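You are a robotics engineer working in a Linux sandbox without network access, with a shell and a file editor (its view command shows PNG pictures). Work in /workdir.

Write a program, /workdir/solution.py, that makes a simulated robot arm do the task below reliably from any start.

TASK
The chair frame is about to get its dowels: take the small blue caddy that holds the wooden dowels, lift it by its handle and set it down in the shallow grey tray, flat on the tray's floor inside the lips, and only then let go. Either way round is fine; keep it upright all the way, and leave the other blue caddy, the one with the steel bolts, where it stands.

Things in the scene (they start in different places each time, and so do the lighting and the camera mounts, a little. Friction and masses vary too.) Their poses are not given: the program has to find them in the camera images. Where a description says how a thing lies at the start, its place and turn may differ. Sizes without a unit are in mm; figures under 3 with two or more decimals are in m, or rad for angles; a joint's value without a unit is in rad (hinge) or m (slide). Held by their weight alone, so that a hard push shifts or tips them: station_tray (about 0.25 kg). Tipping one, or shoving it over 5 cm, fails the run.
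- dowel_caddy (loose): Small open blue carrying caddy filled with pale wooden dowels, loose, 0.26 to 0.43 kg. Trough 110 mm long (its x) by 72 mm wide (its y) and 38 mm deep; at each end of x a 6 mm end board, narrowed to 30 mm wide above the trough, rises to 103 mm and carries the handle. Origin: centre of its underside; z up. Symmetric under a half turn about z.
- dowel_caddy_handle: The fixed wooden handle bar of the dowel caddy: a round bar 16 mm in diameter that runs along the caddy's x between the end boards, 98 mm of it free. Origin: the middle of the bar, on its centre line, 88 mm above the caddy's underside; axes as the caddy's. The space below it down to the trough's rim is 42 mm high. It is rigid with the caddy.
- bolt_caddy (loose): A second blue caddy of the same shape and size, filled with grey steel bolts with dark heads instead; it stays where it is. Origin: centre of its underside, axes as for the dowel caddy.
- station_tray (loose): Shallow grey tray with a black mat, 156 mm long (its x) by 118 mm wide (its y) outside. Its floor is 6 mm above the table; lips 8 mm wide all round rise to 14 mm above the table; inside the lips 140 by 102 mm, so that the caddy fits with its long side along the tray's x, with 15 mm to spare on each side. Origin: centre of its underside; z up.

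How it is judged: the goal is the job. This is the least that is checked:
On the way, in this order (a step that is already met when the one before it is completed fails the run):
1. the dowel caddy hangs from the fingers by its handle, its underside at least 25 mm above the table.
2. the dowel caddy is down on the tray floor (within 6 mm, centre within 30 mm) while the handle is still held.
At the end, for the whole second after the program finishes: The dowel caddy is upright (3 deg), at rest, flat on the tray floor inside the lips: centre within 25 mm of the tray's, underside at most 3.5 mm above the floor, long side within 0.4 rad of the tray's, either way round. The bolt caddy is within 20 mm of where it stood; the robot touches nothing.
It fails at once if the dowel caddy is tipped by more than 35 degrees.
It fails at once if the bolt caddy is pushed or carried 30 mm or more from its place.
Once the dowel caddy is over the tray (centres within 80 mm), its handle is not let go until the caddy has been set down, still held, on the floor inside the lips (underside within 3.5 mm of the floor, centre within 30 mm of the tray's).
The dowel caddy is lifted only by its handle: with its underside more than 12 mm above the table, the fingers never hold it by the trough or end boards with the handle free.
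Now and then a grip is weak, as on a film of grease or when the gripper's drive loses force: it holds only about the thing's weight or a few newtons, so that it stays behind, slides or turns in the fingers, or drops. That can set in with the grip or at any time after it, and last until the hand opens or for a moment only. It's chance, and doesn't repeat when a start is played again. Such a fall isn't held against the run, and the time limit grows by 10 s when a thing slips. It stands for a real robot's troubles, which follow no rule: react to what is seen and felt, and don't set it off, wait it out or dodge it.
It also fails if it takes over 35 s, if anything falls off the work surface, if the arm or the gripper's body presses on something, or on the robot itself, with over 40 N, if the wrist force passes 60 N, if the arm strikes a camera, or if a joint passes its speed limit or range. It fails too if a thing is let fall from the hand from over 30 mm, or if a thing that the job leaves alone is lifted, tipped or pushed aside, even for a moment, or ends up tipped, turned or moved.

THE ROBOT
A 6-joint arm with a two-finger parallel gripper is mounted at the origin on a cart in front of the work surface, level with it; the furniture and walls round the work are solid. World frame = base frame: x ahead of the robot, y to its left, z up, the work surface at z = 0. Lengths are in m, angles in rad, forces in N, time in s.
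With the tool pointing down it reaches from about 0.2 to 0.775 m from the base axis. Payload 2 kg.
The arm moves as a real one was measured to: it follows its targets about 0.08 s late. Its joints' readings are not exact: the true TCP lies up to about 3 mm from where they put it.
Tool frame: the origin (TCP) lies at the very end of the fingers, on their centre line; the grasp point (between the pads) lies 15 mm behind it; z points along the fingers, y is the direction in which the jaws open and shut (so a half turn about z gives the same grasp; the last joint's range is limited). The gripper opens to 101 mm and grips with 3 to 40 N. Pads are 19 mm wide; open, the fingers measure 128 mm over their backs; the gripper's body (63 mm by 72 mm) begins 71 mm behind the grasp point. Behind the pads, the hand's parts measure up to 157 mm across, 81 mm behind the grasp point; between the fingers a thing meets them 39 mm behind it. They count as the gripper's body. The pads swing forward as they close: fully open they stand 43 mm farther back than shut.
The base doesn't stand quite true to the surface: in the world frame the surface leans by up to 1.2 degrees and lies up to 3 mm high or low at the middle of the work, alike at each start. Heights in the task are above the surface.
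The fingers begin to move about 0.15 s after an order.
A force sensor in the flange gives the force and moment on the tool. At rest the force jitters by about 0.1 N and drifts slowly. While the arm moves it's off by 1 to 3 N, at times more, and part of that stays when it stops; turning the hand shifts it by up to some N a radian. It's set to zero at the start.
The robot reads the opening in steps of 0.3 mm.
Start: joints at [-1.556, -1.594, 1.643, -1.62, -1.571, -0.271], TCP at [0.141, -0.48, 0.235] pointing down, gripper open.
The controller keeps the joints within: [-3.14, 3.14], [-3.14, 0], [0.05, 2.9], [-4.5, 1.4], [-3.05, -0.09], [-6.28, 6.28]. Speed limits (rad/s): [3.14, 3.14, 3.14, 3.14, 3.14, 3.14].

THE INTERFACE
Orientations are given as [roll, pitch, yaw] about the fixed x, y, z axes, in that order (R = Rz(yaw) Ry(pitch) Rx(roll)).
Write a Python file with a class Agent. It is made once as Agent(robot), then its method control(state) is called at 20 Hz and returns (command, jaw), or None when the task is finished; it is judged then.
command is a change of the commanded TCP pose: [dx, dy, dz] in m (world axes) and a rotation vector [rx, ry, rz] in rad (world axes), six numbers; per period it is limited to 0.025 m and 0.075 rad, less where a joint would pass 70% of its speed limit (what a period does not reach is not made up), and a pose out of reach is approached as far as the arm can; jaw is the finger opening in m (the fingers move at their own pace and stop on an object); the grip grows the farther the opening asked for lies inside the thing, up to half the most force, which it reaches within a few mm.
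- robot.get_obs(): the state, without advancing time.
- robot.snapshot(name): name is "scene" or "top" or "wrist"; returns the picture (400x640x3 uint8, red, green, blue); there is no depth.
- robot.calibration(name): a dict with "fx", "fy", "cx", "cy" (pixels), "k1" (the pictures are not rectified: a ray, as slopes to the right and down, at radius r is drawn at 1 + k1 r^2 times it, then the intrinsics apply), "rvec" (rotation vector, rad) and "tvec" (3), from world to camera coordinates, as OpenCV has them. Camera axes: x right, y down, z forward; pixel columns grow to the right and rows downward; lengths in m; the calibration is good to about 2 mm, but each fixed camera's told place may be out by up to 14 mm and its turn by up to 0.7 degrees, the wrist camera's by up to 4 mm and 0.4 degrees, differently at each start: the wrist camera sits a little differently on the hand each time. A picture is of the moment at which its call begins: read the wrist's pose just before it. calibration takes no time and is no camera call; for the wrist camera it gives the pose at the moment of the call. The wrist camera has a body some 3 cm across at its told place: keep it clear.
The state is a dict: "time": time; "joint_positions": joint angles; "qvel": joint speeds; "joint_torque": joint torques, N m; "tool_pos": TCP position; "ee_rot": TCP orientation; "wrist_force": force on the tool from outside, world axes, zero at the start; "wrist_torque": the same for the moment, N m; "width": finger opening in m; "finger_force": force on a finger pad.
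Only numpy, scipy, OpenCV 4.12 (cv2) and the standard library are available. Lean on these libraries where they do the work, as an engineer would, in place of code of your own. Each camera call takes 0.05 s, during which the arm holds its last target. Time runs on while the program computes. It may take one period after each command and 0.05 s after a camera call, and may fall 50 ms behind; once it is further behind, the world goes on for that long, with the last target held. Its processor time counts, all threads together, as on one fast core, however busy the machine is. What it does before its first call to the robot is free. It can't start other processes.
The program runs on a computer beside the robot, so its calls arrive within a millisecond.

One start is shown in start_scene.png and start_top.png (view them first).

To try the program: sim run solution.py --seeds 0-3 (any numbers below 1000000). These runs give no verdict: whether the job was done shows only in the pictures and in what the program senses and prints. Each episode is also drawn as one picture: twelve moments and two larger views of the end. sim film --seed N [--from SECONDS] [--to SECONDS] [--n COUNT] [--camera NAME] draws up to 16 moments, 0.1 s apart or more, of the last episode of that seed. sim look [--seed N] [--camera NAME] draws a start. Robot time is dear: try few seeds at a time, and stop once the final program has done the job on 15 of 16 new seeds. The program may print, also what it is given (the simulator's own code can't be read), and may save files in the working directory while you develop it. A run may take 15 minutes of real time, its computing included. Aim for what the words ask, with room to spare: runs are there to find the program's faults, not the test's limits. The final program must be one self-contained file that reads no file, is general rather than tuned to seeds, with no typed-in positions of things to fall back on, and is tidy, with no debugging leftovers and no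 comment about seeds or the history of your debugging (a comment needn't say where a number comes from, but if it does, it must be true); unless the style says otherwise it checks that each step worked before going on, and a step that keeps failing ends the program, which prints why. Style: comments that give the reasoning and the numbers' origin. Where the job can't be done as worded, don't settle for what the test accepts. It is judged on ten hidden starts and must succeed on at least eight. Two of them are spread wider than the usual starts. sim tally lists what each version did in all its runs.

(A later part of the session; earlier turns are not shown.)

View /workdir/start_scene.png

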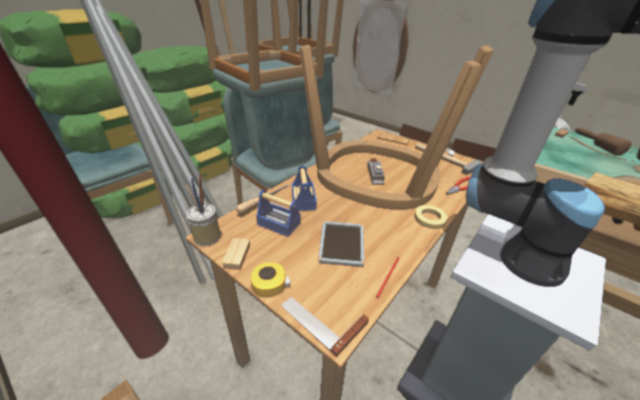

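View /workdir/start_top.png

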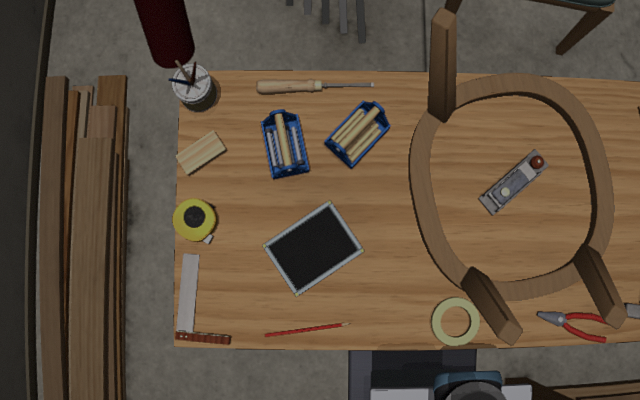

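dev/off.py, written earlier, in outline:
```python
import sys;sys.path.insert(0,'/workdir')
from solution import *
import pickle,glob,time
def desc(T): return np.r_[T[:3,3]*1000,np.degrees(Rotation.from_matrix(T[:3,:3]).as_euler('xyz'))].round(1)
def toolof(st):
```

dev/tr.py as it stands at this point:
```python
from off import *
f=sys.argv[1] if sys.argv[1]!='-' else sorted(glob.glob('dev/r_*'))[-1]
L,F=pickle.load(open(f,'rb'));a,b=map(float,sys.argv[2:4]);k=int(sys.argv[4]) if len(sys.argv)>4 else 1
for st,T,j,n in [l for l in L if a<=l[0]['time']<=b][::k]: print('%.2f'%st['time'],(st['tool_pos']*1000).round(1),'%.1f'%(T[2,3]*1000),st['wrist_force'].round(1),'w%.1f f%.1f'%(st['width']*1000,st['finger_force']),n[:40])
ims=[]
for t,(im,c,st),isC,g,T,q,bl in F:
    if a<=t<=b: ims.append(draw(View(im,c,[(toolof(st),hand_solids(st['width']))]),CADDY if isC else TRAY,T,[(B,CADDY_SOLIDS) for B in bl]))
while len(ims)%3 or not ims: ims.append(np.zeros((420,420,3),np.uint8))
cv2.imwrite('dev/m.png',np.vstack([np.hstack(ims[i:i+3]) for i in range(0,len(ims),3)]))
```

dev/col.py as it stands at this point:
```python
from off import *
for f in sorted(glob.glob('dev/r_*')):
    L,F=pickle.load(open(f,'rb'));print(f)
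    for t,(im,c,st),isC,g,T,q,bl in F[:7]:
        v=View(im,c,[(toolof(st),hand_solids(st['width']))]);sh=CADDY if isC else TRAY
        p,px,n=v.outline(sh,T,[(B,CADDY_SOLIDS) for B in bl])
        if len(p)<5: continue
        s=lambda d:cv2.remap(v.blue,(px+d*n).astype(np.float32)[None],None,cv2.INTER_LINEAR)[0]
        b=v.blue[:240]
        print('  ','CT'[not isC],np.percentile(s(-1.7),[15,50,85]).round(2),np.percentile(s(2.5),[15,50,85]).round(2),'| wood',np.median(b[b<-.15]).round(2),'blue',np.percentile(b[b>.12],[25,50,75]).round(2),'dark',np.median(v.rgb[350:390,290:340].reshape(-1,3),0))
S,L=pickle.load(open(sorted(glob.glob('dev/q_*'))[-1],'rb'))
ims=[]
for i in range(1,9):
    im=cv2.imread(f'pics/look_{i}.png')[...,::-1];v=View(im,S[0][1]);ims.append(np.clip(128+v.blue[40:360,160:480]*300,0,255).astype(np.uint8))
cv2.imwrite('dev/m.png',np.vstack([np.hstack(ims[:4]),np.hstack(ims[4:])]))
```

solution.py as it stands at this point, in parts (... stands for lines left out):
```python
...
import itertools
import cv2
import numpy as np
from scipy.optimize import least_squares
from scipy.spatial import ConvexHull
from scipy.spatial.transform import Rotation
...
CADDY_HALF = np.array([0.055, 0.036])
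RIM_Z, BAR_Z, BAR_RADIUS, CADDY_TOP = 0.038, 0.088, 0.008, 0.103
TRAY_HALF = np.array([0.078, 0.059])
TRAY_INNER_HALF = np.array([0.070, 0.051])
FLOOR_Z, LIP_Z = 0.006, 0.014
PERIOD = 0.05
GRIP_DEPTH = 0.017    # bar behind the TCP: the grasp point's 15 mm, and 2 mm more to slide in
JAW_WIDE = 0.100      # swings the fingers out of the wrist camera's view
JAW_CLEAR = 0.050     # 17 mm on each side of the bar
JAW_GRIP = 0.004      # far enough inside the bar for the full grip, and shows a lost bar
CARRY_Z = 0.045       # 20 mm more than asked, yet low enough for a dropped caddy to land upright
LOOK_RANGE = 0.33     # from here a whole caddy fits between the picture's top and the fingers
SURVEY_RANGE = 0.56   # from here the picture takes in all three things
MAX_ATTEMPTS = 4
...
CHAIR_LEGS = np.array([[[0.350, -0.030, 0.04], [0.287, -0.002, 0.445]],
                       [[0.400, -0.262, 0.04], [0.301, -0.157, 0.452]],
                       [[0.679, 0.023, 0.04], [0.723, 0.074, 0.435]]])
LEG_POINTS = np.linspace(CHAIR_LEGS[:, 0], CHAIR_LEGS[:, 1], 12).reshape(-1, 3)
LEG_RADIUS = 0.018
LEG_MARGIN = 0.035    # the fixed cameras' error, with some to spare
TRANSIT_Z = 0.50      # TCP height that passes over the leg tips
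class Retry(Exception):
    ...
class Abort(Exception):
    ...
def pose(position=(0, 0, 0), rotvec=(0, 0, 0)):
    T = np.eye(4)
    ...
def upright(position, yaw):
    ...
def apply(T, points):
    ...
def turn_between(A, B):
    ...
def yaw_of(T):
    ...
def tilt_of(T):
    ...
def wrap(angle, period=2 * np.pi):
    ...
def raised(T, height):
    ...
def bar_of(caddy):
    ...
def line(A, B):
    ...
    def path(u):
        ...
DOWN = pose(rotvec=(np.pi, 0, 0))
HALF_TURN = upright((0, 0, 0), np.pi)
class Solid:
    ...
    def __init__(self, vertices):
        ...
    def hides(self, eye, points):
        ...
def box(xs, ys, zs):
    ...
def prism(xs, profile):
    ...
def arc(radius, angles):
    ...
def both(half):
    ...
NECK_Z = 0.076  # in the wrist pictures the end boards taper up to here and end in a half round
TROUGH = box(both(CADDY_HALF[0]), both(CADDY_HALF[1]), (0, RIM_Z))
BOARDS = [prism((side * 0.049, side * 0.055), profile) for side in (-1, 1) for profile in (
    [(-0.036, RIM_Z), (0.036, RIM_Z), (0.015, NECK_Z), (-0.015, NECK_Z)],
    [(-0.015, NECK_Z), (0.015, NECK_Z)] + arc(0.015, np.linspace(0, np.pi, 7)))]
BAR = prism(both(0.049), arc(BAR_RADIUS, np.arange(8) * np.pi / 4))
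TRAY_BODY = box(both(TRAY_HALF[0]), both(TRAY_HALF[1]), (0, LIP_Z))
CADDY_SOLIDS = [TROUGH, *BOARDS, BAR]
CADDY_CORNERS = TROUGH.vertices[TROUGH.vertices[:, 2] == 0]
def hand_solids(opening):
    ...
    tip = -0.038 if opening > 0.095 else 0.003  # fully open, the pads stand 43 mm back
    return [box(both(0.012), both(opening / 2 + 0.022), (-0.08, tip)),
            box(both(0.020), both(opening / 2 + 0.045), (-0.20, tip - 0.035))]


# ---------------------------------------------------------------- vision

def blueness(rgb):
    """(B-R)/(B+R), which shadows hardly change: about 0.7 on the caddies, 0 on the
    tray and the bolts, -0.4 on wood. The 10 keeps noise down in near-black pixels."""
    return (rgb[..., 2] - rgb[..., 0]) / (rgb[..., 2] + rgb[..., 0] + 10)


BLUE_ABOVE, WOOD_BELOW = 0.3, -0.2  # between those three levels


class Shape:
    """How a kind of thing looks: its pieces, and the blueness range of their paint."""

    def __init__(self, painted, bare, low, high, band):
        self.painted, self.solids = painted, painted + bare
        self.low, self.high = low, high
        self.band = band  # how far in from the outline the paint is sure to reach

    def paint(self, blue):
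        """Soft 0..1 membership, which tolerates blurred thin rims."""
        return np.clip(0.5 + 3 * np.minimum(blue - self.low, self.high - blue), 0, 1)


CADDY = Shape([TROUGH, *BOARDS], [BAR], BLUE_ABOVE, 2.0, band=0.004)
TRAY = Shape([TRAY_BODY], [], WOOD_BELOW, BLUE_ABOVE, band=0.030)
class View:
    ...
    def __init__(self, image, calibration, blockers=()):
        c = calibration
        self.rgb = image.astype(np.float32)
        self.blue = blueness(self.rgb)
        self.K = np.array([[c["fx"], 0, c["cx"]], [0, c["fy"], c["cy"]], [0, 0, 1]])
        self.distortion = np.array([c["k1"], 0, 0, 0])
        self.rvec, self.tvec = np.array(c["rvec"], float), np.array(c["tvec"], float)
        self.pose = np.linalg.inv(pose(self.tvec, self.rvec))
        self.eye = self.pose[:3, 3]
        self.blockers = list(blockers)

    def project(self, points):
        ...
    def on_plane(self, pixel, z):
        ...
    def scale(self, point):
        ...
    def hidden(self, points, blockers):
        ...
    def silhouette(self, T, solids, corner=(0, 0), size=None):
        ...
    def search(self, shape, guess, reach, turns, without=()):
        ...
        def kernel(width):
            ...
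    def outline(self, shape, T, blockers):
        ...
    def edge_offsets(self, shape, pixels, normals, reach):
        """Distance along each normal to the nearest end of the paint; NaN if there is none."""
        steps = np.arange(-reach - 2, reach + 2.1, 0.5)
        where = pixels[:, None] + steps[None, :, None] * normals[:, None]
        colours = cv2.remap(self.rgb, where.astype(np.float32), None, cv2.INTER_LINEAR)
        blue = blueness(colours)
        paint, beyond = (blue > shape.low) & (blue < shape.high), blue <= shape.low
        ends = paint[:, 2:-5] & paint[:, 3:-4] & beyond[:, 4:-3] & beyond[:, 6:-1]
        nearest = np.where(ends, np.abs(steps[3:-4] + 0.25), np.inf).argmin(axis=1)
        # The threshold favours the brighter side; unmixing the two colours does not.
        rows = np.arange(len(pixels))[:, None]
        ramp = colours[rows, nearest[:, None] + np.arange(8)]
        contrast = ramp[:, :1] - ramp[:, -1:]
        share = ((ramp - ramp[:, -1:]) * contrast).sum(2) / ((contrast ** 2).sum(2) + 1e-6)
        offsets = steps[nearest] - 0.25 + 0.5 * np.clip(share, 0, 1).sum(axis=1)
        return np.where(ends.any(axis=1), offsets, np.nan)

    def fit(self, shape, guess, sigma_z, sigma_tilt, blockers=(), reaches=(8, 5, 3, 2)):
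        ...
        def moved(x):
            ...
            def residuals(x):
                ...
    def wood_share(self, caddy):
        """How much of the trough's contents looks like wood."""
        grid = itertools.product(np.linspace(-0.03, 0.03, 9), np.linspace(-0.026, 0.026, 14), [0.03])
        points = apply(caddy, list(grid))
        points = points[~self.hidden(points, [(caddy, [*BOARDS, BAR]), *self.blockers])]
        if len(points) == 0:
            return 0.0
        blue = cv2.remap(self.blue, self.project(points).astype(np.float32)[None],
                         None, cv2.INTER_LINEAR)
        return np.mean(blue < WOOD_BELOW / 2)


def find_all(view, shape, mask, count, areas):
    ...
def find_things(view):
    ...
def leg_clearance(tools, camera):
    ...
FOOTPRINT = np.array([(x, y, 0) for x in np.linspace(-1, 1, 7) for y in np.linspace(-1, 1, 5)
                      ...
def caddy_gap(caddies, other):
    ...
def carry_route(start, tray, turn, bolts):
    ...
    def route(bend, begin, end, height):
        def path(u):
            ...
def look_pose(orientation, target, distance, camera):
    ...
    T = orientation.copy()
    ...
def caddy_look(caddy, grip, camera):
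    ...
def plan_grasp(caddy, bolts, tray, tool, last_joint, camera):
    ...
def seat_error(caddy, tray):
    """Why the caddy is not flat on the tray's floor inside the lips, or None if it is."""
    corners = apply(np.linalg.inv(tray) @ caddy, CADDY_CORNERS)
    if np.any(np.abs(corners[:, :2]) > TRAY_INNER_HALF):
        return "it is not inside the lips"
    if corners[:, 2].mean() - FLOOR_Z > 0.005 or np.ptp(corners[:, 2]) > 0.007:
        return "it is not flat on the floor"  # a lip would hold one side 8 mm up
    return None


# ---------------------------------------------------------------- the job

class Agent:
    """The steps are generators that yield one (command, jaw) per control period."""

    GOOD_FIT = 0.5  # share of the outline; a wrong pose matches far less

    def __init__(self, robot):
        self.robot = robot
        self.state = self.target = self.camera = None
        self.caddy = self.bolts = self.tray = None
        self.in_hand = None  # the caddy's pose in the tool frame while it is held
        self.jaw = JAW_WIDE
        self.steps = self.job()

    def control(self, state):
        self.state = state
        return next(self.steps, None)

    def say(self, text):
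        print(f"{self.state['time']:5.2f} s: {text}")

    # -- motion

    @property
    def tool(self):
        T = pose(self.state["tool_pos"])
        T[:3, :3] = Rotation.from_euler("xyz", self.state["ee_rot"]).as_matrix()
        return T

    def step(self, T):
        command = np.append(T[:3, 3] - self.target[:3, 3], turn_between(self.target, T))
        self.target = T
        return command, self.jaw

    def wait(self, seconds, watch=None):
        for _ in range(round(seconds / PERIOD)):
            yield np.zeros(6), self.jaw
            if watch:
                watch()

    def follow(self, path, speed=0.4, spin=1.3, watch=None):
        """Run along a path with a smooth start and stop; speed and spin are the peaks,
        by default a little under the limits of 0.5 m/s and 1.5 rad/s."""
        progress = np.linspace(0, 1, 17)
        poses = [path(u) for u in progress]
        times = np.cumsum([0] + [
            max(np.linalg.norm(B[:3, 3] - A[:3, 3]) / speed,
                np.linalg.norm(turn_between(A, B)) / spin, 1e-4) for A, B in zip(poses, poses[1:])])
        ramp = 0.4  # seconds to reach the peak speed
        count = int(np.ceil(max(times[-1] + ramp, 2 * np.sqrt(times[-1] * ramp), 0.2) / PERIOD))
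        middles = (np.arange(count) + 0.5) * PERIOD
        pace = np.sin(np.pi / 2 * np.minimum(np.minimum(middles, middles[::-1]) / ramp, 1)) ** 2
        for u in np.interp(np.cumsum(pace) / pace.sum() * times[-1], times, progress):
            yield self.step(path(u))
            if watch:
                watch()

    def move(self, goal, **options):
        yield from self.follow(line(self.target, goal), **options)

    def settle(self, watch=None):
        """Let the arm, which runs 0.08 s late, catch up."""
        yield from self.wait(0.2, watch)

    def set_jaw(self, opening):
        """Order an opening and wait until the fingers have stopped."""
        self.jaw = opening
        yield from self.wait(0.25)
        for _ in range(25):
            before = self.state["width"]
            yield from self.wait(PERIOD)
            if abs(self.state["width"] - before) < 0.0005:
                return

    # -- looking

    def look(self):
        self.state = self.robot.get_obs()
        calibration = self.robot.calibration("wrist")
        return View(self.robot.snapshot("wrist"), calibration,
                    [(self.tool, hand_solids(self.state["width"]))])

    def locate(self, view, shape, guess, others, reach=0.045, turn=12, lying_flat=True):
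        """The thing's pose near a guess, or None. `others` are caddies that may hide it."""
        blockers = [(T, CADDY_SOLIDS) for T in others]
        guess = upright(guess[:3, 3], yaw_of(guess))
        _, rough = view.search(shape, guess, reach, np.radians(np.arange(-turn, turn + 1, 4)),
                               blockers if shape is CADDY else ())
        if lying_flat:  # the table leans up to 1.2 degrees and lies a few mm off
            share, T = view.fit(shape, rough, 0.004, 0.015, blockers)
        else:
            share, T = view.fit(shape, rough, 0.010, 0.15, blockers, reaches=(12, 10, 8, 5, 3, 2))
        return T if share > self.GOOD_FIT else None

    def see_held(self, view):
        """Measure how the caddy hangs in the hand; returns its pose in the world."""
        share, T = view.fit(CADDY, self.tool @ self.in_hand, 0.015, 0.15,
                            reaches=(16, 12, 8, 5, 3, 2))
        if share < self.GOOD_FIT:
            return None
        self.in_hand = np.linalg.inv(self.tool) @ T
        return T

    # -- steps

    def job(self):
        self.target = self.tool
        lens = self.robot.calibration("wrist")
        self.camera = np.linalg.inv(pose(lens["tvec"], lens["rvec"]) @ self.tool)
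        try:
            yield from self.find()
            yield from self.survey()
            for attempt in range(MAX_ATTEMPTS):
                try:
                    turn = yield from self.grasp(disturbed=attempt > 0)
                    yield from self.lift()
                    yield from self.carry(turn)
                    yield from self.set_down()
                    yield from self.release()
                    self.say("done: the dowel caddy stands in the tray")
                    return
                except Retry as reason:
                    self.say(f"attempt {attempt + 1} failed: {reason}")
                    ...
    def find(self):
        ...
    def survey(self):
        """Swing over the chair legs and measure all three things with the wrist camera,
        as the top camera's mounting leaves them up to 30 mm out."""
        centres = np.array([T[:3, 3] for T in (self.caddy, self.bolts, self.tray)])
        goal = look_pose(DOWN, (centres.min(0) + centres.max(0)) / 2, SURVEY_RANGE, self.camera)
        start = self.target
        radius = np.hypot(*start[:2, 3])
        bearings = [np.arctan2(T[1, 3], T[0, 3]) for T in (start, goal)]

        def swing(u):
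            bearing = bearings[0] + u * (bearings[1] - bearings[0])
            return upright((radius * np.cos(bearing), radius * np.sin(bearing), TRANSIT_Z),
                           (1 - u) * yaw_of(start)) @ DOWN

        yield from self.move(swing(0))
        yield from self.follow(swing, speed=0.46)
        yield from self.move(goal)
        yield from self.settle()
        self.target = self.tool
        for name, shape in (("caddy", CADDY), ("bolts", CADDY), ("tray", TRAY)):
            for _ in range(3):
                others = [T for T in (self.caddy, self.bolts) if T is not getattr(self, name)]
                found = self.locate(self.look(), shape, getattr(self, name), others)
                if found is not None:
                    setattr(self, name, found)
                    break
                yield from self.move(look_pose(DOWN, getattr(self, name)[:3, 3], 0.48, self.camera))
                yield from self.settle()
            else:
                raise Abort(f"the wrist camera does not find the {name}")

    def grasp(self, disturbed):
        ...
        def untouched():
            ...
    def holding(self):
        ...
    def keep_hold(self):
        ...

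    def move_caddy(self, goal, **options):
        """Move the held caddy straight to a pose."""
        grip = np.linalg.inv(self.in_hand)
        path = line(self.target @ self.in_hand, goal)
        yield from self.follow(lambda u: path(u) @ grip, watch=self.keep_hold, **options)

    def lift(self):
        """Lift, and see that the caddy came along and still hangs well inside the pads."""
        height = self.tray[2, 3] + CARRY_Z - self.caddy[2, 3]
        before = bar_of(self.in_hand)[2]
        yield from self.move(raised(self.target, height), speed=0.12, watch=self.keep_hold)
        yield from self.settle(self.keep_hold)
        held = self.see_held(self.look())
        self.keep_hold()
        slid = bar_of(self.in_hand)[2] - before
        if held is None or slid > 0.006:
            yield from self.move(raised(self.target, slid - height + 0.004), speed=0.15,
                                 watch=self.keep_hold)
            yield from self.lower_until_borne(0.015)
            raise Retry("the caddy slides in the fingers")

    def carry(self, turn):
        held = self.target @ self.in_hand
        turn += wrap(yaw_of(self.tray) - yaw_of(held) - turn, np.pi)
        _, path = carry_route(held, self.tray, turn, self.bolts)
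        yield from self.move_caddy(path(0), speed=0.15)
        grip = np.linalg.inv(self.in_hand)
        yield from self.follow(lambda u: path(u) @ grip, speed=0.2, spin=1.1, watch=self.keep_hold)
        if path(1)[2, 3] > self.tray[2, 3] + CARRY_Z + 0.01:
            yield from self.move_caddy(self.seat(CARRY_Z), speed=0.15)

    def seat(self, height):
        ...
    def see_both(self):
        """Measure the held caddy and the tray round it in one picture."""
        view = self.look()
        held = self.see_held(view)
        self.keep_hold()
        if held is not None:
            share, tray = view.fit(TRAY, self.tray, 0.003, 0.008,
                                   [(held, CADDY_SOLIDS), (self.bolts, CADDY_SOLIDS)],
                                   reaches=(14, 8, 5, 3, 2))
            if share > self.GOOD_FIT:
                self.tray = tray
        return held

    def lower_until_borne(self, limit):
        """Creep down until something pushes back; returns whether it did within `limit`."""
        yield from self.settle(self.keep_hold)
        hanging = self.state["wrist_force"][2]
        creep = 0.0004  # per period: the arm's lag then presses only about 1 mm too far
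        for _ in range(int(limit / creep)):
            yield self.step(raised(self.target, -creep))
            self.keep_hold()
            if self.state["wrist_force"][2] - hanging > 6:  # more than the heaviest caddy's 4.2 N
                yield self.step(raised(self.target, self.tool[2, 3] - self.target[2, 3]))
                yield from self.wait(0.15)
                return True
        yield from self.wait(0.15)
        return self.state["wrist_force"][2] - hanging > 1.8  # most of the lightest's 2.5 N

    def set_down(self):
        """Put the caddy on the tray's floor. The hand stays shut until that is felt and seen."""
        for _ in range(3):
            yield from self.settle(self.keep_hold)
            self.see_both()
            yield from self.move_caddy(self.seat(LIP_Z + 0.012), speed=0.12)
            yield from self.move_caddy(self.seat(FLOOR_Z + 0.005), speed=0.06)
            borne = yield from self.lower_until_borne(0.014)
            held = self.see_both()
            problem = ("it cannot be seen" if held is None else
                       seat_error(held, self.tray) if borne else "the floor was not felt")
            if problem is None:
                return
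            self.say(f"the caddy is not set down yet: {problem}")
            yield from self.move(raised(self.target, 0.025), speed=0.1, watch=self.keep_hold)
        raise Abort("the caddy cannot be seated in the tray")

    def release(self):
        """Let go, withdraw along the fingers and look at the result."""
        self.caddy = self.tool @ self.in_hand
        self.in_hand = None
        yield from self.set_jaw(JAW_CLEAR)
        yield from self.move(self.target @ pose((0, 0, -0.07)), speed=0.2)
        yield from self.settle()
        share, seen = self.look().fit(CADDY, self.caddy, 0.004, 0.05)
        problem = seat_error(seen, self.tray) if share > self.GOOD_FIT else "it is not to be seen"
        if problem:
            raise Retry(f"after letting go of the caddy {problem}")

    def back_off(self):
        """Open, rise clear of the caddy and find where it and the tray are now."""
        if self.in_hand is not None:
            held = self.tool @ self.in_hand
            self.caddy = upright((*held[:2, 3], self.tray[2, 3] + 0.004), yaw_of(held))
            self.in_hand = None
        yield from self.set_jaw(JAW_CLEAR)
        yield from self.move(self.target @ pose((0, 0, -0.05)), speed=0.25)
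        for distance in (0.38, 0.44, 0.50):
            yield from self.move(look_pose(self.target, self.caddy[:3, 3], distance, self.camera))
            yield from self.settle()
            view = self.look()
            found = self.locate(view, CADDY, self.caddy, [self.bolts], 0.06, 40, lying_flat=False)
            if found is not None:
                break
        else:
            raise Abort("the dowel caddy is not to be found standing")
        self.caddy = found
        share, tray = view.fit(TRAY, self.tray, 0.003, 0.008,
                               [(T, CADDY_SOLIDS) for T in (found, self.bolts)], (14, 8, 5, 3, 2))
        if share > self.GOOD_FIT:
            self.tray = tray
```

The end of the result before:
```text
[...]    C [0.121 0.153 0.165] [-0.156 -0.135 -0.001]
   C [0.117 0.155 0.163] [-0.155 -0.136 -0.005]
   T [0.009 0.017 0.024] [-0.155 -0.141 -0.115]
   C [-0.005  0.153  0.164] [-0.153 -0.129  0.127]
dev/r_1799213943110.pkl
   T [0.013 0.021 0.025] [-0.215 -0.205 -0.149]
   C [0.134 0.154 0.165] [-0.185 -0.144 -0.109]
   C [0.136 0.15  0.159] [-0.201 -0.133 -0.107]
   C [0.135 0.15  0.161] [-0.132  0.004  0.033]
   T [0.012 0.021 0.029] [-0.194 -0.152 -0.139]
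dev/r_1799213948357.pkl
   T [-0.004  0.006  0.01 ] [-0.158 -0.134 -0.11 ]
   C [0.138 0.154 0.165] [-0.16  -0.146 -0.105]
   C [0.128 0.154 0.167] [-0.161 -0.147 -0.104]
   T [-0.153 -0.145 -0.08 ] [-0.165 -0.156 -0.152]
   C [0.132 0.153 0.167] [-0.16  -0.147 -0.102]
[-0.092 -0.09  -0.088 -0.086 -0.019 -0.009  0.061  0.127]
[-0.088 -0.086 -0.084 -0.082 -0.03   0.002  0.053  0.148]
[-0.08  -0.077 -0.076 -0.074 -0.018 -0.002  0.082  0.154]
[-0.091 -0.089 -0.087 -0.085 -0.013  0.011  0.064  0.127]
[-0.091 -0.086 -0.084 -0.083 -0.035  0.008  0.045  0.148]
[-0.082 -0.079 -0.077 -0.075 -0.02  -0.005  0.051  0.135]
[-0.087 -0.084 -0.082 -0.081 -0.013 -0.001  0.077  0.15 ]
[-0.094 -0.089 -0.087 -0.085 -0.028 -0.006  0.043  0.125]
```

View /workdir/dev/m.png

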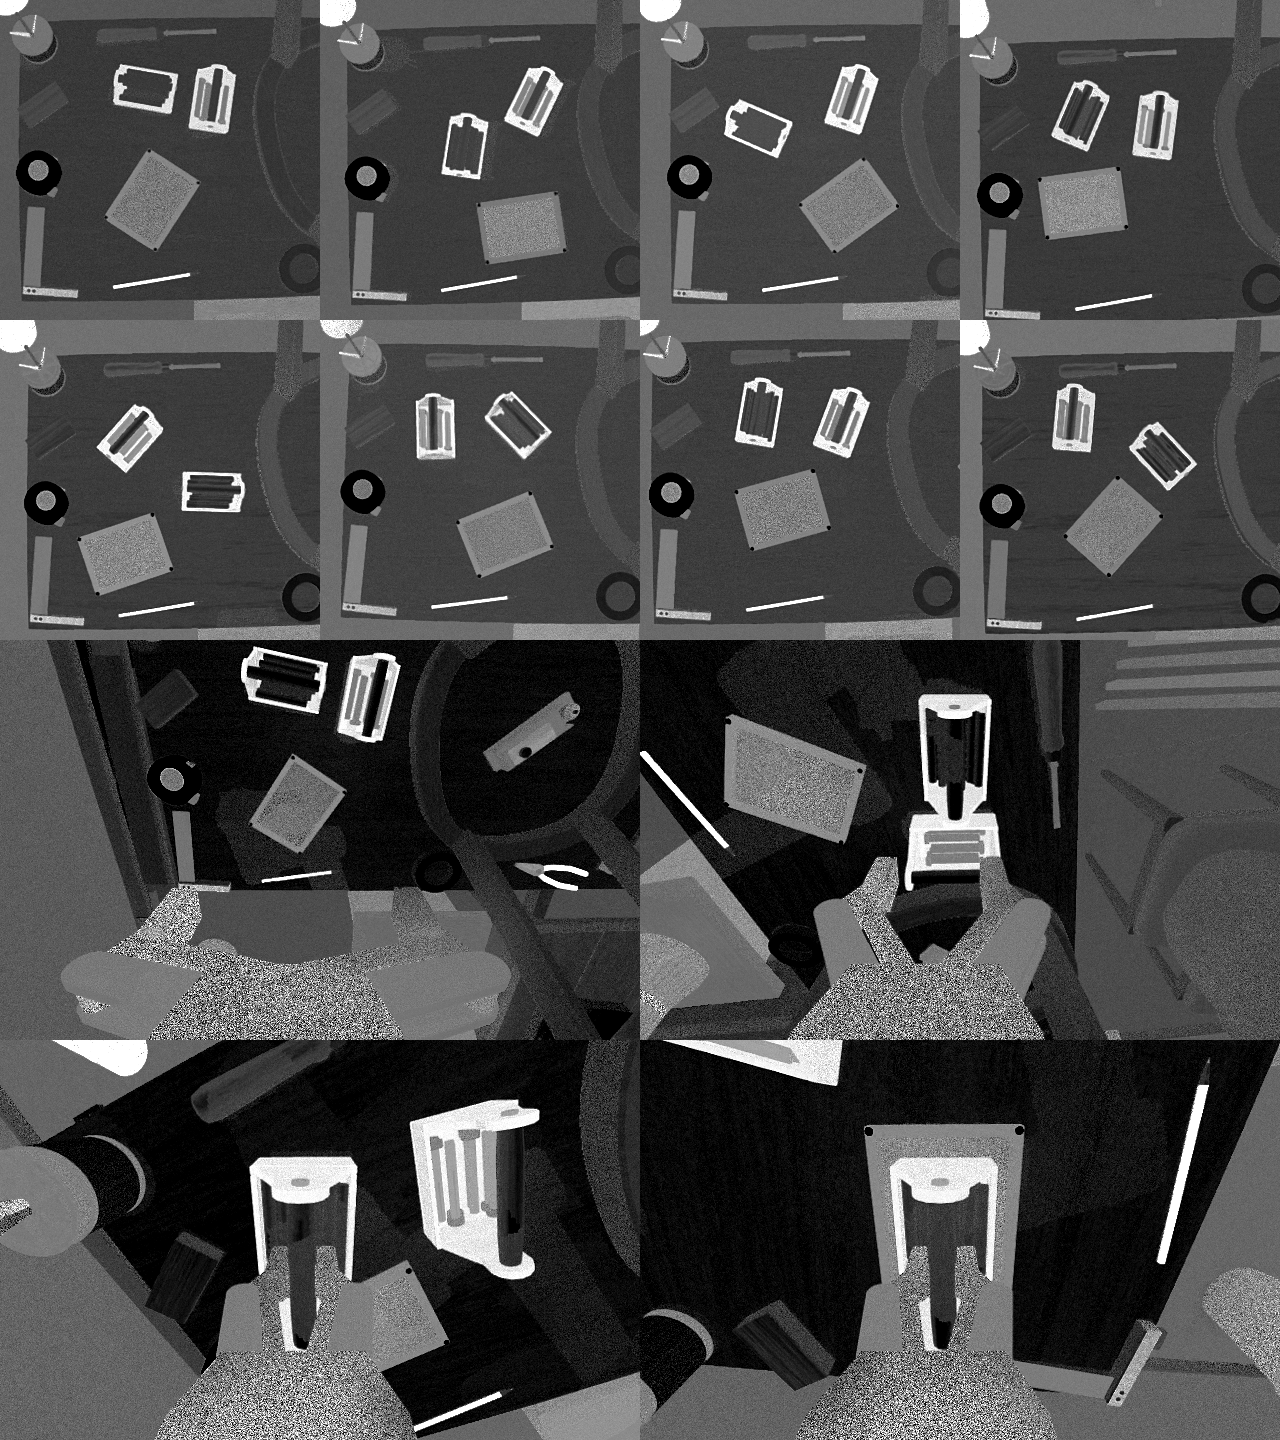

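```bash
cd /workdir; python3 - <<'E'
s=open('solution.py').read()
def rep(a,b):
    global s
    assert s.count(a)==1,a
    s=s.replace(a,b)
a=s.index('def blueness');b=s.index('class Shape')
s=s[:a]+'''def blueness(rgb):
    """A colour measure that is blind to grey and to the lamp's warm glare (which adds
    about 60:35:18 of red, green and blue), and is scaled so that shadows hardly change
    it. In the pictures it is about 0.15 on the caddies, 0 on the tray and the bolts,
    and -0.08 to -0.15 on wood. The 30 keeps noise down in near-black pixels."""
    red, green, blue = np.moveaxis(rgb, -1, 0)
    value = (blue - 1.5 * green + 0.5 * red) / (blue + green + 30)
    return np.where(red > 1.5 * np.maximum(green, blue) + 10, np.minimum(value, -0.1), value)  # red tools


BLUE_ABOVE, WOOD_BELOW = 0.08, -0.04  # between those three levels


'''+s[b:]
rep('''    return np.where(red > 1.5 * np.maximum(green, blue) + 10, np.minimum(value, -0.1), value)  # red tools''','''    red_tool = red > 1.5 * np.maximum(green, blue) + 10  # would otherwise pass for blue
    return np.where(red_tool, np.float32(-0.1), value)''')
rep("0.5 + 3 * np.minimum","0.5 + 12 * np.minimum")
rep("self.blue = blueness(self.rgb)","self.blue = blueness(cv2.GaussianBlur(self.rgb, (3, 3), 0.6))")
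rep('''        colours = cv2.remap(self.rgb, where.astype(np.float32), None, cv2.INTER_LINEAR)
''','''        along = (normals[:, ::-1] * (1, -1))[:, None]  # averaging this way blurs only the noise
        colours = np.mean([cv2.remap(self.rgb, (where + k * along).astype(np.float32), None,
                                     cv2.INTER_LINEAR) for k in (-1, 0, 1)], axis=0)
''')
rep("np.mean(blue < WOOD_BELOW / 2)","np.mean(blue < WOOD_BELOW)")
rep('''        goal = look_pose(DOWN, (centres.min(0) + centres.max(0)) / 2, SURVEY_RANGE, self.camera)''',
'''        middle = (centres.min(0) + centres.max(0)) / 2
        # With the fingers wide open there is more room below the middle than above it.
        goal = look_pose(DOWN, middle + (0.03, 0, 0), SURVEY_RANGE, self.camera)''')
a=s.index('    def see_held');b=s.index('    # -- steps')
s=s[:a]+'''    def see_held(self, view):
        """Measure how the caddy hangs in the hand; returns its pose in the world, or None.
        If it is not as last seen, it may have slid down or swung about the pads."""
        last = self.tool @ self.in_hand
        fits = []
        for drop, swing in ((0, 0), (0.01, 0), (0.005, 0.2), (0.005, -0.2)):
            guess = last @ pose((0, 0, BAR_Z - drop), (0, swing, 0)) @ pose((0, 0, -BAR_Z))
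            fits.append(view.fit(CADDY, guess, 0.015, 0.15, reaches=WIDE_REACHES))
            if fits[-1][0] > self.SURE_FIT:
                break
        share, T = max(fits, key=lambda fit: fit[0])
        if share < self.GOOD_FIT:
            return None
        self.in_hand = np.linalg.inv(self.tool) @ T
        return T

    def see_tray(self, view, caddy):
        """Update the tray's pose, if enough of it shows beside the caddies."""
        share, tray = view.fit(TRAY, self.tray, 0.003, 0.008,
                               [(T, CADDY_SOLIDS) for T in (caddy, self.bolts)], WIDE_REACHES)
        if share > self.GOOD_FIT:
            self.tray = tray

'''+s[b:]
rep('''    GOOD_FIT = 0.5  # share of the outline; a wrong pose matches far less
''','''    # Shares of the outline matched. A true pose matches about 0.8 or more.
    GOOD_FIT, SURE_FIT = 0.55, 0.75
''')
rep("reaches=(12, 10, 8, 5, 3, 2))","WIDE_REACHES)")
rep('''BLUE_ABOVE, WOOD_BELOW = 0.08, -0.04  # between those three levels
''','''BLUE_ABOVE, WOOD_BELOW = 0.08, -0.04  # between those three levels
WIDE_REACHES = (18, 14, 10, 6, 3, 2)  # pixels searched per round when the guess may be 15 mm out
''')
a=s.index('    def lift(self)');b=s.index('    def carry(self')
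s=s[:a]+'''    def lift(self):
        """Lift, and see that the caddy came along and still hangs well inside the pads."""
        height = self.tray[2, 3] + CARRY_Z - self.caddy[2, 3]
        before = bar_of(self.in_hand)[2]
        yield from self.move(raised(self.target, height), speed=0.12, watch=self.keep_hold)
        yield from self.settle(self.keep_hold)
        held = self.see_held(self.look())
        self.keep_hold()
        slid = bar_of(self.in_hand)[2] - before
        # Near the tray (80 mm, and a margin) the handle may be let go only on its floor.
        near_tray = np.linalg.norm(self.caddy[:2, 3] - self.tray[:2, 3]) < 0.095
        if (held is None or slid > 0.007) and not near_tray:
            yield from self.lower_until_borne(height - max(slid, 0))
            raise Retry("the caddy does not hang in the fingers as it was gripped")

'''+s[b:]
a=s.index('        if held is not None:\n            share, tray');b=s.index('    def release')
s=s[:a]+'''        if held is not None:
            self.see_tray(view, held)
        return held

    def lower_until_borne(self, expected):
        """Lower the caddy until something bears it, which should be `expected` further down.
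        Returns whether that was felt, going at most 8 mm beyond."""
        yield from self.settle(self.keep_hold)
        hanging, top = self.state["wrist_force"][2], self.target[2, 3]

        def relief():
            return self.state["wrist_force"][2] - hanging

        while (left := expected - (top - self.target[2, 3])) > -0.008:
            # The last 4 mm go at 8 mm/s: the arm's lag then presses only about 1 mm too far.
            yield self.step(raised(self.target, -np.clip((left - 0.004) / 3, 0.0004, 0.002)))
            self.keep_hold()
            if relief() > 4:  # more than the sensor's usual error in motion
                yield self.step(raised(self.target, self.tool[2, 3] - self.target[2, 3]))
                yield from self.settle(self.keep_hold)
                if relief() > 1.5 and left < 0.012:  # most of the lightest caddy's 2.5 N
                    return True
                if relief() > 4:
                    return True
        yield from self.settle(self.keep_hold)
        return relief() > 1.5

    def set_down(self):
        """Put the caddy on the tray's floor. The hand stays shut until that is felt and seen."""
        hover = LIP_Z + 0.010
        for _ in range(3):
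            yield from self.settle(self.keep_hold)
            self.see_both()
            yield from self.move_caddy(self.seat(hover), speed=0.1)
            borne = yield from self.lower_until_borne(hover - FLOOR_Z)
            held = self.see_both()
            problem = ("it cannot be seen" if held is None else
                       seat_error(held, self.tray) if borne else "the floor was not felt")
            if problem is None:
                return
            self.say(f"the caddy is not set down yet: {problem}")
            yield from self.move(raised(self.target, 0.03), speed=0.1, watch=self.keep_hold)
        raise Abort("the caddy cannot be seated in the tray")

'''+s[b:]
rep('''                if relief() > 1.5 and left < 0.012:  # most of the lightest caddy's 2.5 N
                    return True
                if relief() > 4:
                    return True
''','''                if relief() > 1.5:  # most of the lightest caddy's 2.5 N
                    return True
''')
rep('''        while (left := expected - (top - self.target[2, 3])) > -0.008:
''','''        for _ in range(100):
            left = expected - (top - self.target[2, 3])
            if left < -0.008:
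                break
''')
a=s.index('        share, tray = view.fit(TRAY, self.tray, 0.003, 0.008,\n                               [(T, CADDY_SOLIDS) for T in (found')
s=s[:a]+'        self.see_tray(view, found)\n'
open('solution.py','w').write(s)
E
cat > dev/basin.py <<'E'
from off import *
rng=np.random.default_rng(0)
S,L=pickle.load(open(sorted(glob.glob('dev/q_*'))[-1],'rb'))
for i in range(1,9):
    im=cv2.imread(f'pics/look_{i}.png')[...,::-1];v=View(im,S[0][1]);th=find_things(v)
    print(i,th and [desc(T)[[0,1,5]] for T in th],th and [round(v.wood_share(T),2) for T in th[:2]])
class Ag(Agent):
    def __init__(s):pass
for f in sorted(glob.glob('dev/r_*'))[:7]:
    L,F=pickle.load(open(f,'rb'));print(f)
    for t,(im,c,st),isC,g,T,q,bl in F[:9]:
        v=View(im,c,[(toolof(st),hand_solids(st['width']))]);sh=CADDY if isC else TRAY;a=Ag();a.state=st
        B=[(x,CADDY_SOLIDS) for x in bl]
        q2,T2=v.fit(sh,T,.01,.1,B,WIDE_REACHES);errs=[]
        for k in range(8):
            if st['width']<.02 and isC:
                G=T2@pose((rng.uniform(-.004,.004),0,BAR_Z+rng.uniform(-.003,.014)),(rng.uniform(-.1,.1),rng.uniform(-.3,.3),0))@pose((0,0,-BAR_Z));a.in_hand=np.linalg.inv(a.tool)@G;R=a.see_held(v)
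            elif st['width']<.02:
                a.tray=T2@upright((*rng.uniform(-.009,.009,2),0),rng.uniform(-.05,.05));a.bolts=bl[1];a.see_tray(v,bl[0]);R=a.tray
            else:
                G=T2@upright((*rng.uniform(-.03,.03,2),rng.uniform(-.004,.004)),rng.uniform(-.15,.15));R=a.locate(v,sh,G,bl,lying_flat=k<4 or not isC)
            errs.append(-1 if R is None else round(1000*np.abs(apply(R,CADDY_CORNERS)-apply(T2,CADDY_CORNERS)).max(),1))
        print('  ','CT'[not isC],'%.0f'%(st['width']*1e3),round(q,2),round(q2,2),desc(T2),np.array(errs),isC and round(v.wood_share(T2),2))
E
OMP_NUM_THREADS=1 python3 dev/basin.py; python3 dev/tr.py dev/r_1799213943110.pkl 8.8 10
```

```text
1 [array([660.2, 320.4,  78. ]), array([632.7, 195.3, -12. ]), array([449.9, 309.2, -30. ])] [np.float64(1.0), np.float64(0.07)]
2 [array([542.9, 322.1,  -6. ]), array([630.2, 194. , -24. ]), array([397.1, 215.1, -84. ])] [np.float64(1.0), np.float64(0.0)]
3 [array([582.6, 368.5,  66. ]), array([633. , 197.3, -18. ]), array([439.7, 201.2, -54. ])] [np.float64(1.0), np.float64(0.0)]
4 [array([605.8, 368.8, -24. ]), array([585.8, 226.5,  -6. ]), array([443.6, 364.6, -84. ])] [np.float64(1.0), np.float64(0.01)]
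5 [array([501.5, 201.2, -90. ]), array([606.1, 349.4, -42. ]), array([384.9, 360.2, -72. ])] [np.float64(1.0), np.float64(0.0)]
6 [array([631.9, 224.7,  42. ]), array([617. , 379.5,   0. ]), array([422.1, 247.1, -66. ])] [np.float64(0.98), np.float64(0.0)]
7 [array([649.1, 370.8, -12. ]), array([632.5, 214.8, -18. ]), array([469.3, 327.4, -72. ])] [np.float64(1.0), np.float64(0.02)]
8 [array([572. , 213.5,  42. ]), array([633.4, 380.5,  -6. ]), array([438. , 306.7, -42. ])] [np.float64(0.99), np.float64(0.0)]
dev/r_1799213889538.pkl
   C 100 0.89 0.89 [626.6 309.5   1.7  -0.6  -0.8  79.5] [1.8 0.5 0.8 0.8 0.1 0.1 0.3 0.1] 1.0
   C 100 1.0 1.0 [578.7 168.9  -2.4   0.8   0.2 -21.6] [1.  2.2 1.1 0.6 0.2 0.2 0.3 0.4] 0.0
   T 100 0.92 0.85 [430.6 317.1  -0.2   1.7   1.3 -88.1] [3.1 2.2 2.6 2.4 2.9 2.  2.7 3. ] False
   C 50 0.85 0.84 [627.  306.6   2.4   0.2  -0.7  79.5] [0.4 0.4 0.2 0.3 0.  0.  0.1 0. ] 1.0
   C 14 0.88 0.88 [626.9 305.8  45.2   0.2  -0.   79.6] [0.  0.  0.  0.  0.1 0.  0.  0. ] 0.98
   C 14 0.88 0.88 [430.2 317.1  44.9   0.1  -0.   92.3] [0.  0.  0.  0.  0.1 0.  0.  0. ] 0.98
   T 14 0.98 0.97 [433.4 312.5   1.   -0.4   0.4 -87.7] [0.  0.1 0.  0.  0.  0.1 0.1 0. ] False
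   C 14 0.88 0.88 [432.8 312.4   8.8   0.1  -0.1  92.3] [0.  0.  0.  0.  0.  0.  0.  0.1] 1.0
   T 14 0.99 0.97 [433.5 312.5   1.1  -0.5   0.4 -87.6] [0. 0. 0. 0. 0. 0. 0. 0.] False
dev/r_1799213928688.pkl
   C 100 0.84 0.86 [521.3 304.6  -3.1  -0.1  -0.4 -10.6] [1.2 1.8 1.5 0.5 0.1 0.1 0.  0.5] 1.0
   C 100 0.85 0.88 [604.7 170.1  -1.6   0.3   0.1 -28. ] [0.6 1.  0.7 0.9 0.4 0.7 0.5 0.8] 0.0
   T 100 0.9 0.86 [364.7 202.5  -3.1   0.8   0.1 -83.4] [1.7 0.5 1.8 0.8 1.9 1.6 1.2 1.2] False
   C 50 0.88 0.9 [520.9 305.4  -0.4   0.3   0.1 -10.7] [0.1 0.2 0.2 0.3 0.  0.  0.  0. ] 1.0
   C 14 0.89 0.89 [519.6 305.8  42.6   0.4   0.5 -10.8] [8.5 0.2 0.2 0.3 0.2 0.1 0.1 0.1] 1.0
   C 14 0.91 0.88 [364.5 202.3  41.5  -0.2  -0.  -83.3] [0.2 0.1 0.2 0.1 0.2 0.  0.1 0.1] 1.0
   T 14 0.93 0.89 [368.3 205.5  -2.9   0.3  -0.  -83.5] [0.1 0.  0.  0.  0.  0.  0.  0. ] False
   C 14 1.0 0.98 [367.5 206.8   5.3  -0.1   0.8 -83.7] [0.2 8.3 0.2 8.3 0.2 0.1 0.2 0. ] 1.0
   T 14 0.93 0.9 [368.3 205.8  -2.3  -1.5  -0.1 -83.5] [0.1 0.1 0.1 0.1 0.1 0.  0.1 0.1] False
dev/r_1799213928975.pkl
   C 100 1.0 1.0 [615.2 342.2  -5.4   1.8   0.3 -24.1] [2.7 1.7 1.5 1.5 0.3 0.1 0.3 0.4] 1.0
   C 100 0.89 1.0 [589.2 199.4  -6.4  -1.5   0.1  -9.5] [1.2 2.2 0.9 1.7 0.2 0.3 0.7 1.3] 0.1
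   T 100 0.88 0.85 [450.3 342.2  -7.4   2.6   1.8 -84.1] [3.6 3.  4.7 4.9 3.1 3.4 3.8 4.2] False
   C 50 0.83 0.9 [615.5 340.6  -1.9   0.6   0.1 -24.1] [0.2 0.2 0.2 0.2 0.  0.  0.  0. ] 1.0
   C 14 0.73 0.88 [615.3 341.6  40.    0.4   0.3 -24. ] [0. 0. 0. 0. 0. 0. 0. 0.] 0.98
   C 14 0.84 0.88 [450.5 341.6  40.7  -0.2   0.1 -83.8] [0.1 0.1 0.1 0.1 0.1 0.1 0.1 0.1] 0.95
   T 14 0.95 0.95 [453.3 340.9  -3.1   0.1   0.3 -83.9] [0. 0. 0. 0. 0. 0. 0. 0.] False
   C 14 0.86 0.87 [452.9 341.8   4.3   0.2   0.6 -83.9] [0.1 0.  0.  0.  0.  0.  0.  0. ] 0.98
   T 14 0.87 0.91 [453.2 340.6  -3.1   3.3   0.6 -83.7] [0.1 0.1 0.3 0.1 0.1 0.1 0.2 0.1] False
dev/r_1799213932560.pkl
dev/r_1799213934766.pkl
   C 100 0.73 0.96 [623.3 294.8   0.9   0.3  -0.3  78.7] [0.5 0.8 1.  0.7 0.1 0.1 0.1 0.2] 1.0
   C 100 0.53 0.89 [597.  167.4  -3.6  -2.9  -0.1  -9.9] [4.5 2.1 1.7 2.5 0.1 0.3 0.4 0.2] 0.11
   T 100 0.89 0.9 [413.9 287.9  -0.2   0.2  -0.7 -34.1] [0.8 1.3 1.3 1.3 1.2 0.4 1.1 1.1] False
   C 50 0.45 0.78 [620.9 290.3   1.9   0.   -0.3  78.7] [0.1 0.1 0.  0.4 0.  0.  0.  0.1] 1.0
   C 50 0.53 0.79 [620.8 290.1   2.8   0.1  -0.1  78.7] [0.2 0.3 0.1 0.6 0.2 0.1 0.1 0.1] 1.0
   T 50 0.95 0.94 [411.6 282.5   1.5   0.8   0.2 -34.4] [0.2 0.2 0.4 0.2 0.3 0.5 0.3 0.4] False
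   C 50 0.48 0.79 [620.9 290.1   1.3   0.   -0.2  78.7] [0.5 0.5 0.5 0.5 0.2 0.1 0.1 0.1] 1.0
   C 50 0.49 0.82 [620.9 290.2   2.1   0.   -0.2  78.7] [0.4 0.2 0.1 0.  0.1 0.1 0.1 0.1] 1.0
   C 50 0.49 0.8 [620.8 289.8   0.9   0.   -0.2  78.7] [0.7 0.8 0.5 0.5 0.4 0.6 0.4 0.5] 1.0
dev/r_1799213943110.pkl
   C 100 0.82 0.91 [487.6 177.7  -6.    0.4  -0.2  86.6] [1.7 1.2 1.2 0.8 0.3 0.1 0.3 0.2] 1.0
   C 100 0.97 0.95 [597.  330.8  -5.    0.9  -0.6 -42.4] [1.2 1.  0.7 1.6 0.1 0.1 0.3 0.3] 0.0
   T 100 0.85 0.86 [372.6 346.6  -7.2  -0.7  -0.2 -72. ] [0.7 1.4 0.7 0.9 2.5 1.6 1.7 0.9] False
   C 50 0.84 0.84 [487.2 179.4  -4.   -0.4  -0.2  86.8] [0.1 0.2 0.1 0.2 0.  0.  0.  0. ] 0.99
   C 14 0.84 0.84 [487.4 181.1  35.7  -0.4  -0.8  86.7] [0. 0. 0. 0. 0. 0. 0. 0.] 0.93
   C 14 0.82 0.83 [373.1 346.4  39.9   0.    0.  107.7] [0. 0. 0. 0. 0. 0. 0. 0.] 0.93
   T 14 0.95 0.93 [371.9 346.6  -2.5   0.6   0.6 -72.4] [0. 0. 0. 0. 0. 0. 0. 0.] False
   C 14 0.84 0.84 [372.3 346.8   4.6  -0.5  -0.2 107.5] [0.  0.  2.7 0.  0.  0.  0.  0. ] 0.89
   T 14 0.94 0.94 [371.8 346.3  -2.5   0.5   0.5 -72.4] [0. 0. 0. 0. 0. 0. 0. 0.] False
dev/r_1799213948357.pkl
   C 100 0.88 0.85 [560.7 364.4  -0.    0.1  -0.4  65.2] [2.5 1.1 0.6 1.3 0.6 0.3 1.  0.6] 1.0
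   C 100 0.95 0.97 [611.6 184.9  -2.6   0.4   0.2 -19.6] [0.7 1.3 1.4 2.7 0.3 0.7 1.3 0.1] 0.07
   T 100 0.9 0.88 [412.5 194.1  -0.2   1.2   0.3 -55.5] [2.2 2.6 1.  1.  2.2 1.2 1.  1.9] False
   C 50 0.88 0.88 [559.7 362.6   2.9  -0.2  -0.1  65.3] [0.2 0.4 0.  0.2 0.1 0.  0.  0. ] 0.97
   C 50 0.85 0.86 [557.1 366.2   2.9  -0.1  -0.1  64. ] [0.3 0.4 0.2 0.  0.1 0.1 0.  0. ] 0.99
   T 50 0.0 0.0 [412.3 194.   -0.7   0.3   0.  -55.4] [-1 -1 -1 -1 -1 -1 -1 -1] False
   C 50 0.87 0.86 [557.3 366.3   2.9  -0.1  -0.1  64. ] [0.4 0.  0.  0.1 0.1 0.1 0.1 0. ] 0.99
   C 14 0.79 0.79 [556.5 366.5  45.1  -0.   -0.   63.5] [0.  0.2 0.  0.  0.  0.  0.  0. ] 0.93
   C 14 0.79 0.79 [411.8 194.1  44.7   0.1   0.  124.5] [0. 0. 0. 0. 0. 0. 0. 0.] 0.95
8.84 [486.3 172.2  68.4] 68.3 [ 1.4 -2.6  0.8] w19.6 f0.0 grasp/set_jaw/wait
8.89 [486.2 172.2  68.4] 68.3 [ 3.8 -3.   3. ] w14.2 f19.3 grasp/set_jaw/wait
8.94 [486.3 172.2  68.4] 68.4 [ 0.8 -2.6  1.7] w14.2 f18.2 lift/move/follow
8.99 [486.3 172.2  68.4] 68.9 [ 1.  -2.7  1.8] w14.2 f18.2 lift/move/follow
9.04 [486.3 172.2  68.5] 70.1 [ 1.8 -2.7 -0.6] w14.2 f18.1 lift/move/follow
9.09 [486.1 172.2  68.6] 72.3 [ 1.2 -2.4 -3.6] w14.2 f17.8 lift/move/follow
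9.14 [486.  172.2  69.3] 75.6 [ 1.4 -2.5 -3.6] w14.2 f17.8 lift/move/follow
9.19 [485.9 172.2  71. ] 79.9 [ 1.5 -2.7 -4. ] w14.2 f17.8 lift/move/follow
9.24 [485.9 172.2  73.8] 84.9 [ 0.8 -2.8 -2.9] w14.2 f17.6 lift/move/follow
9.29 [485.9 172.2  77.5] 90.4 [ 0.9 -3.1 -4.2] w13.9 f17.5 lift/move/follow
9.34 [485.9 172.2  82.1] 95.8 [ 1.7 -1.7 -4. ] w13.9 f19.4 lift/move/follow
9.39 [486.  172.2  87.3] 100.9 [ 1.1 -2.6 -4.5] w13.9 f19.3 lift/move/follow
9.44 [486.  172.2  92.7] 105.2 [ 0.8 -2.2 -3.6] w13.9 f19.3 lift/move/follow
9.49 [486.1 172.3  97.9] 108.5 [ 1.1 -3.  -3.2] w13.9 f19.4 lift/move/follow
9.54 [486.2 172.3 102.6] 110.7 [ 1.1 -3.  -4. ] w13.9 f19.3 lift/move/follow
9.59 [486.2 172.3 106.3] 111.9 [ 0.7 -2.8 -2.3] w13.9 f19.4 lift/move/follow
9.64 [486.2 172.3 109.1] 112.4 [ 1.3 -2.8 -3. ] w13.9 f19.4 lift/move/follow
9.69 [486.2 172.3 110.9] 112.4 [ 1.5 -2.6 -3.2] w13.9 f19.4 lift/move/follow
9.74 [486.2 172.3 111.8] 112.4 [ 1.5 -2.7 -3.6] w13.9 f19.4 lift/settle/wait
9.79 [486.1 172.3 112.1] 112.4 [ 1.6 -2.6 -3.7] w13.9 f19.4 lift/settle/wait
9.84 [486.1 172.3 112.1] 112.4 [ 1.1 -2.3 -3.9] w13.9 f19.4 lift/settle/wait
9.89 [486.1 172.3 112.1] 112.4 [ 1.1 -2.3 -3.7] w13.9 f19.4 lift/settle/wait
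9.94 [486.1 172.3 112.1] 112.4 [ 1.3 -2.5 -4. ] w13.9 f19.4 carry/move_caddy/follow
```

```bash
cd /workdir; cat > dev/taper.py <<'E'
from off import *
V=[]
for f in sorted(glob.glob('dev/r_*')):
    L,F=pickle.load(open(f,'rb'))
    for t,(im,c,st),isC,g,T,q,bl in F[3:6]:
        if isC and q>.7: V.append((View(im,c,[(toolof(st),hand_solids(st['width']))]),T))
res=[]
for y0,z0,nz in itertools.product((.030,.032,.034,.036),(.038,.041),(.070,.073,.076,.079,.082)):
    B=[prism((s*.049,s*.055),p) for s in(-1,1) for p in([(-y0,RIM_Z),(y0,RIM_Z),(y0,z0),(-y0,z0),(.015,nz),(-.015,nz)],[(-.015,nz),(.015,nz)]+arc(.015,np.linspace(0,np.pi,7)))]
    sh=Shape([TROUGH,*B],[BAR],BLUE_ABOVE,2,.004);q=[]
    for v,T in V:
        p,px,n=v.outline(sh,T,[]);q.append(np.mean(np.abs(v.edge_offsets(sh,px,n,2))<.7))
    res.append((round(np.mean(q),3),y0,z0,nz))
print(*sorted(res)[::-1][:8],[r for r in res if r[1:]==(.036,.038,.076)],sep='\n')
E
python3 dev/taper.py
```

```text
(np.float64(0.925), 0.032, 0.038, 0.076)
(np.float64(0.902), 0.03, 0.038, 0.079)
(np.float64(0.89), 0.034, 0.038, 0.073)
(np.float64(0.89), 0.03, 0.038, 0.076)
(np.float64(0.889), 0.032, 0.038, 0.079)
(np.float64(0.888), 0.03, 0.041, 0.076)
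(np.float64(0.886), 0.034, 0.038, 0.076)
(np.float64(0.886), 0.032, 0.038, 0.073)
[(np.float64(0.853), 0.036, 0.038, 0.076)]
```

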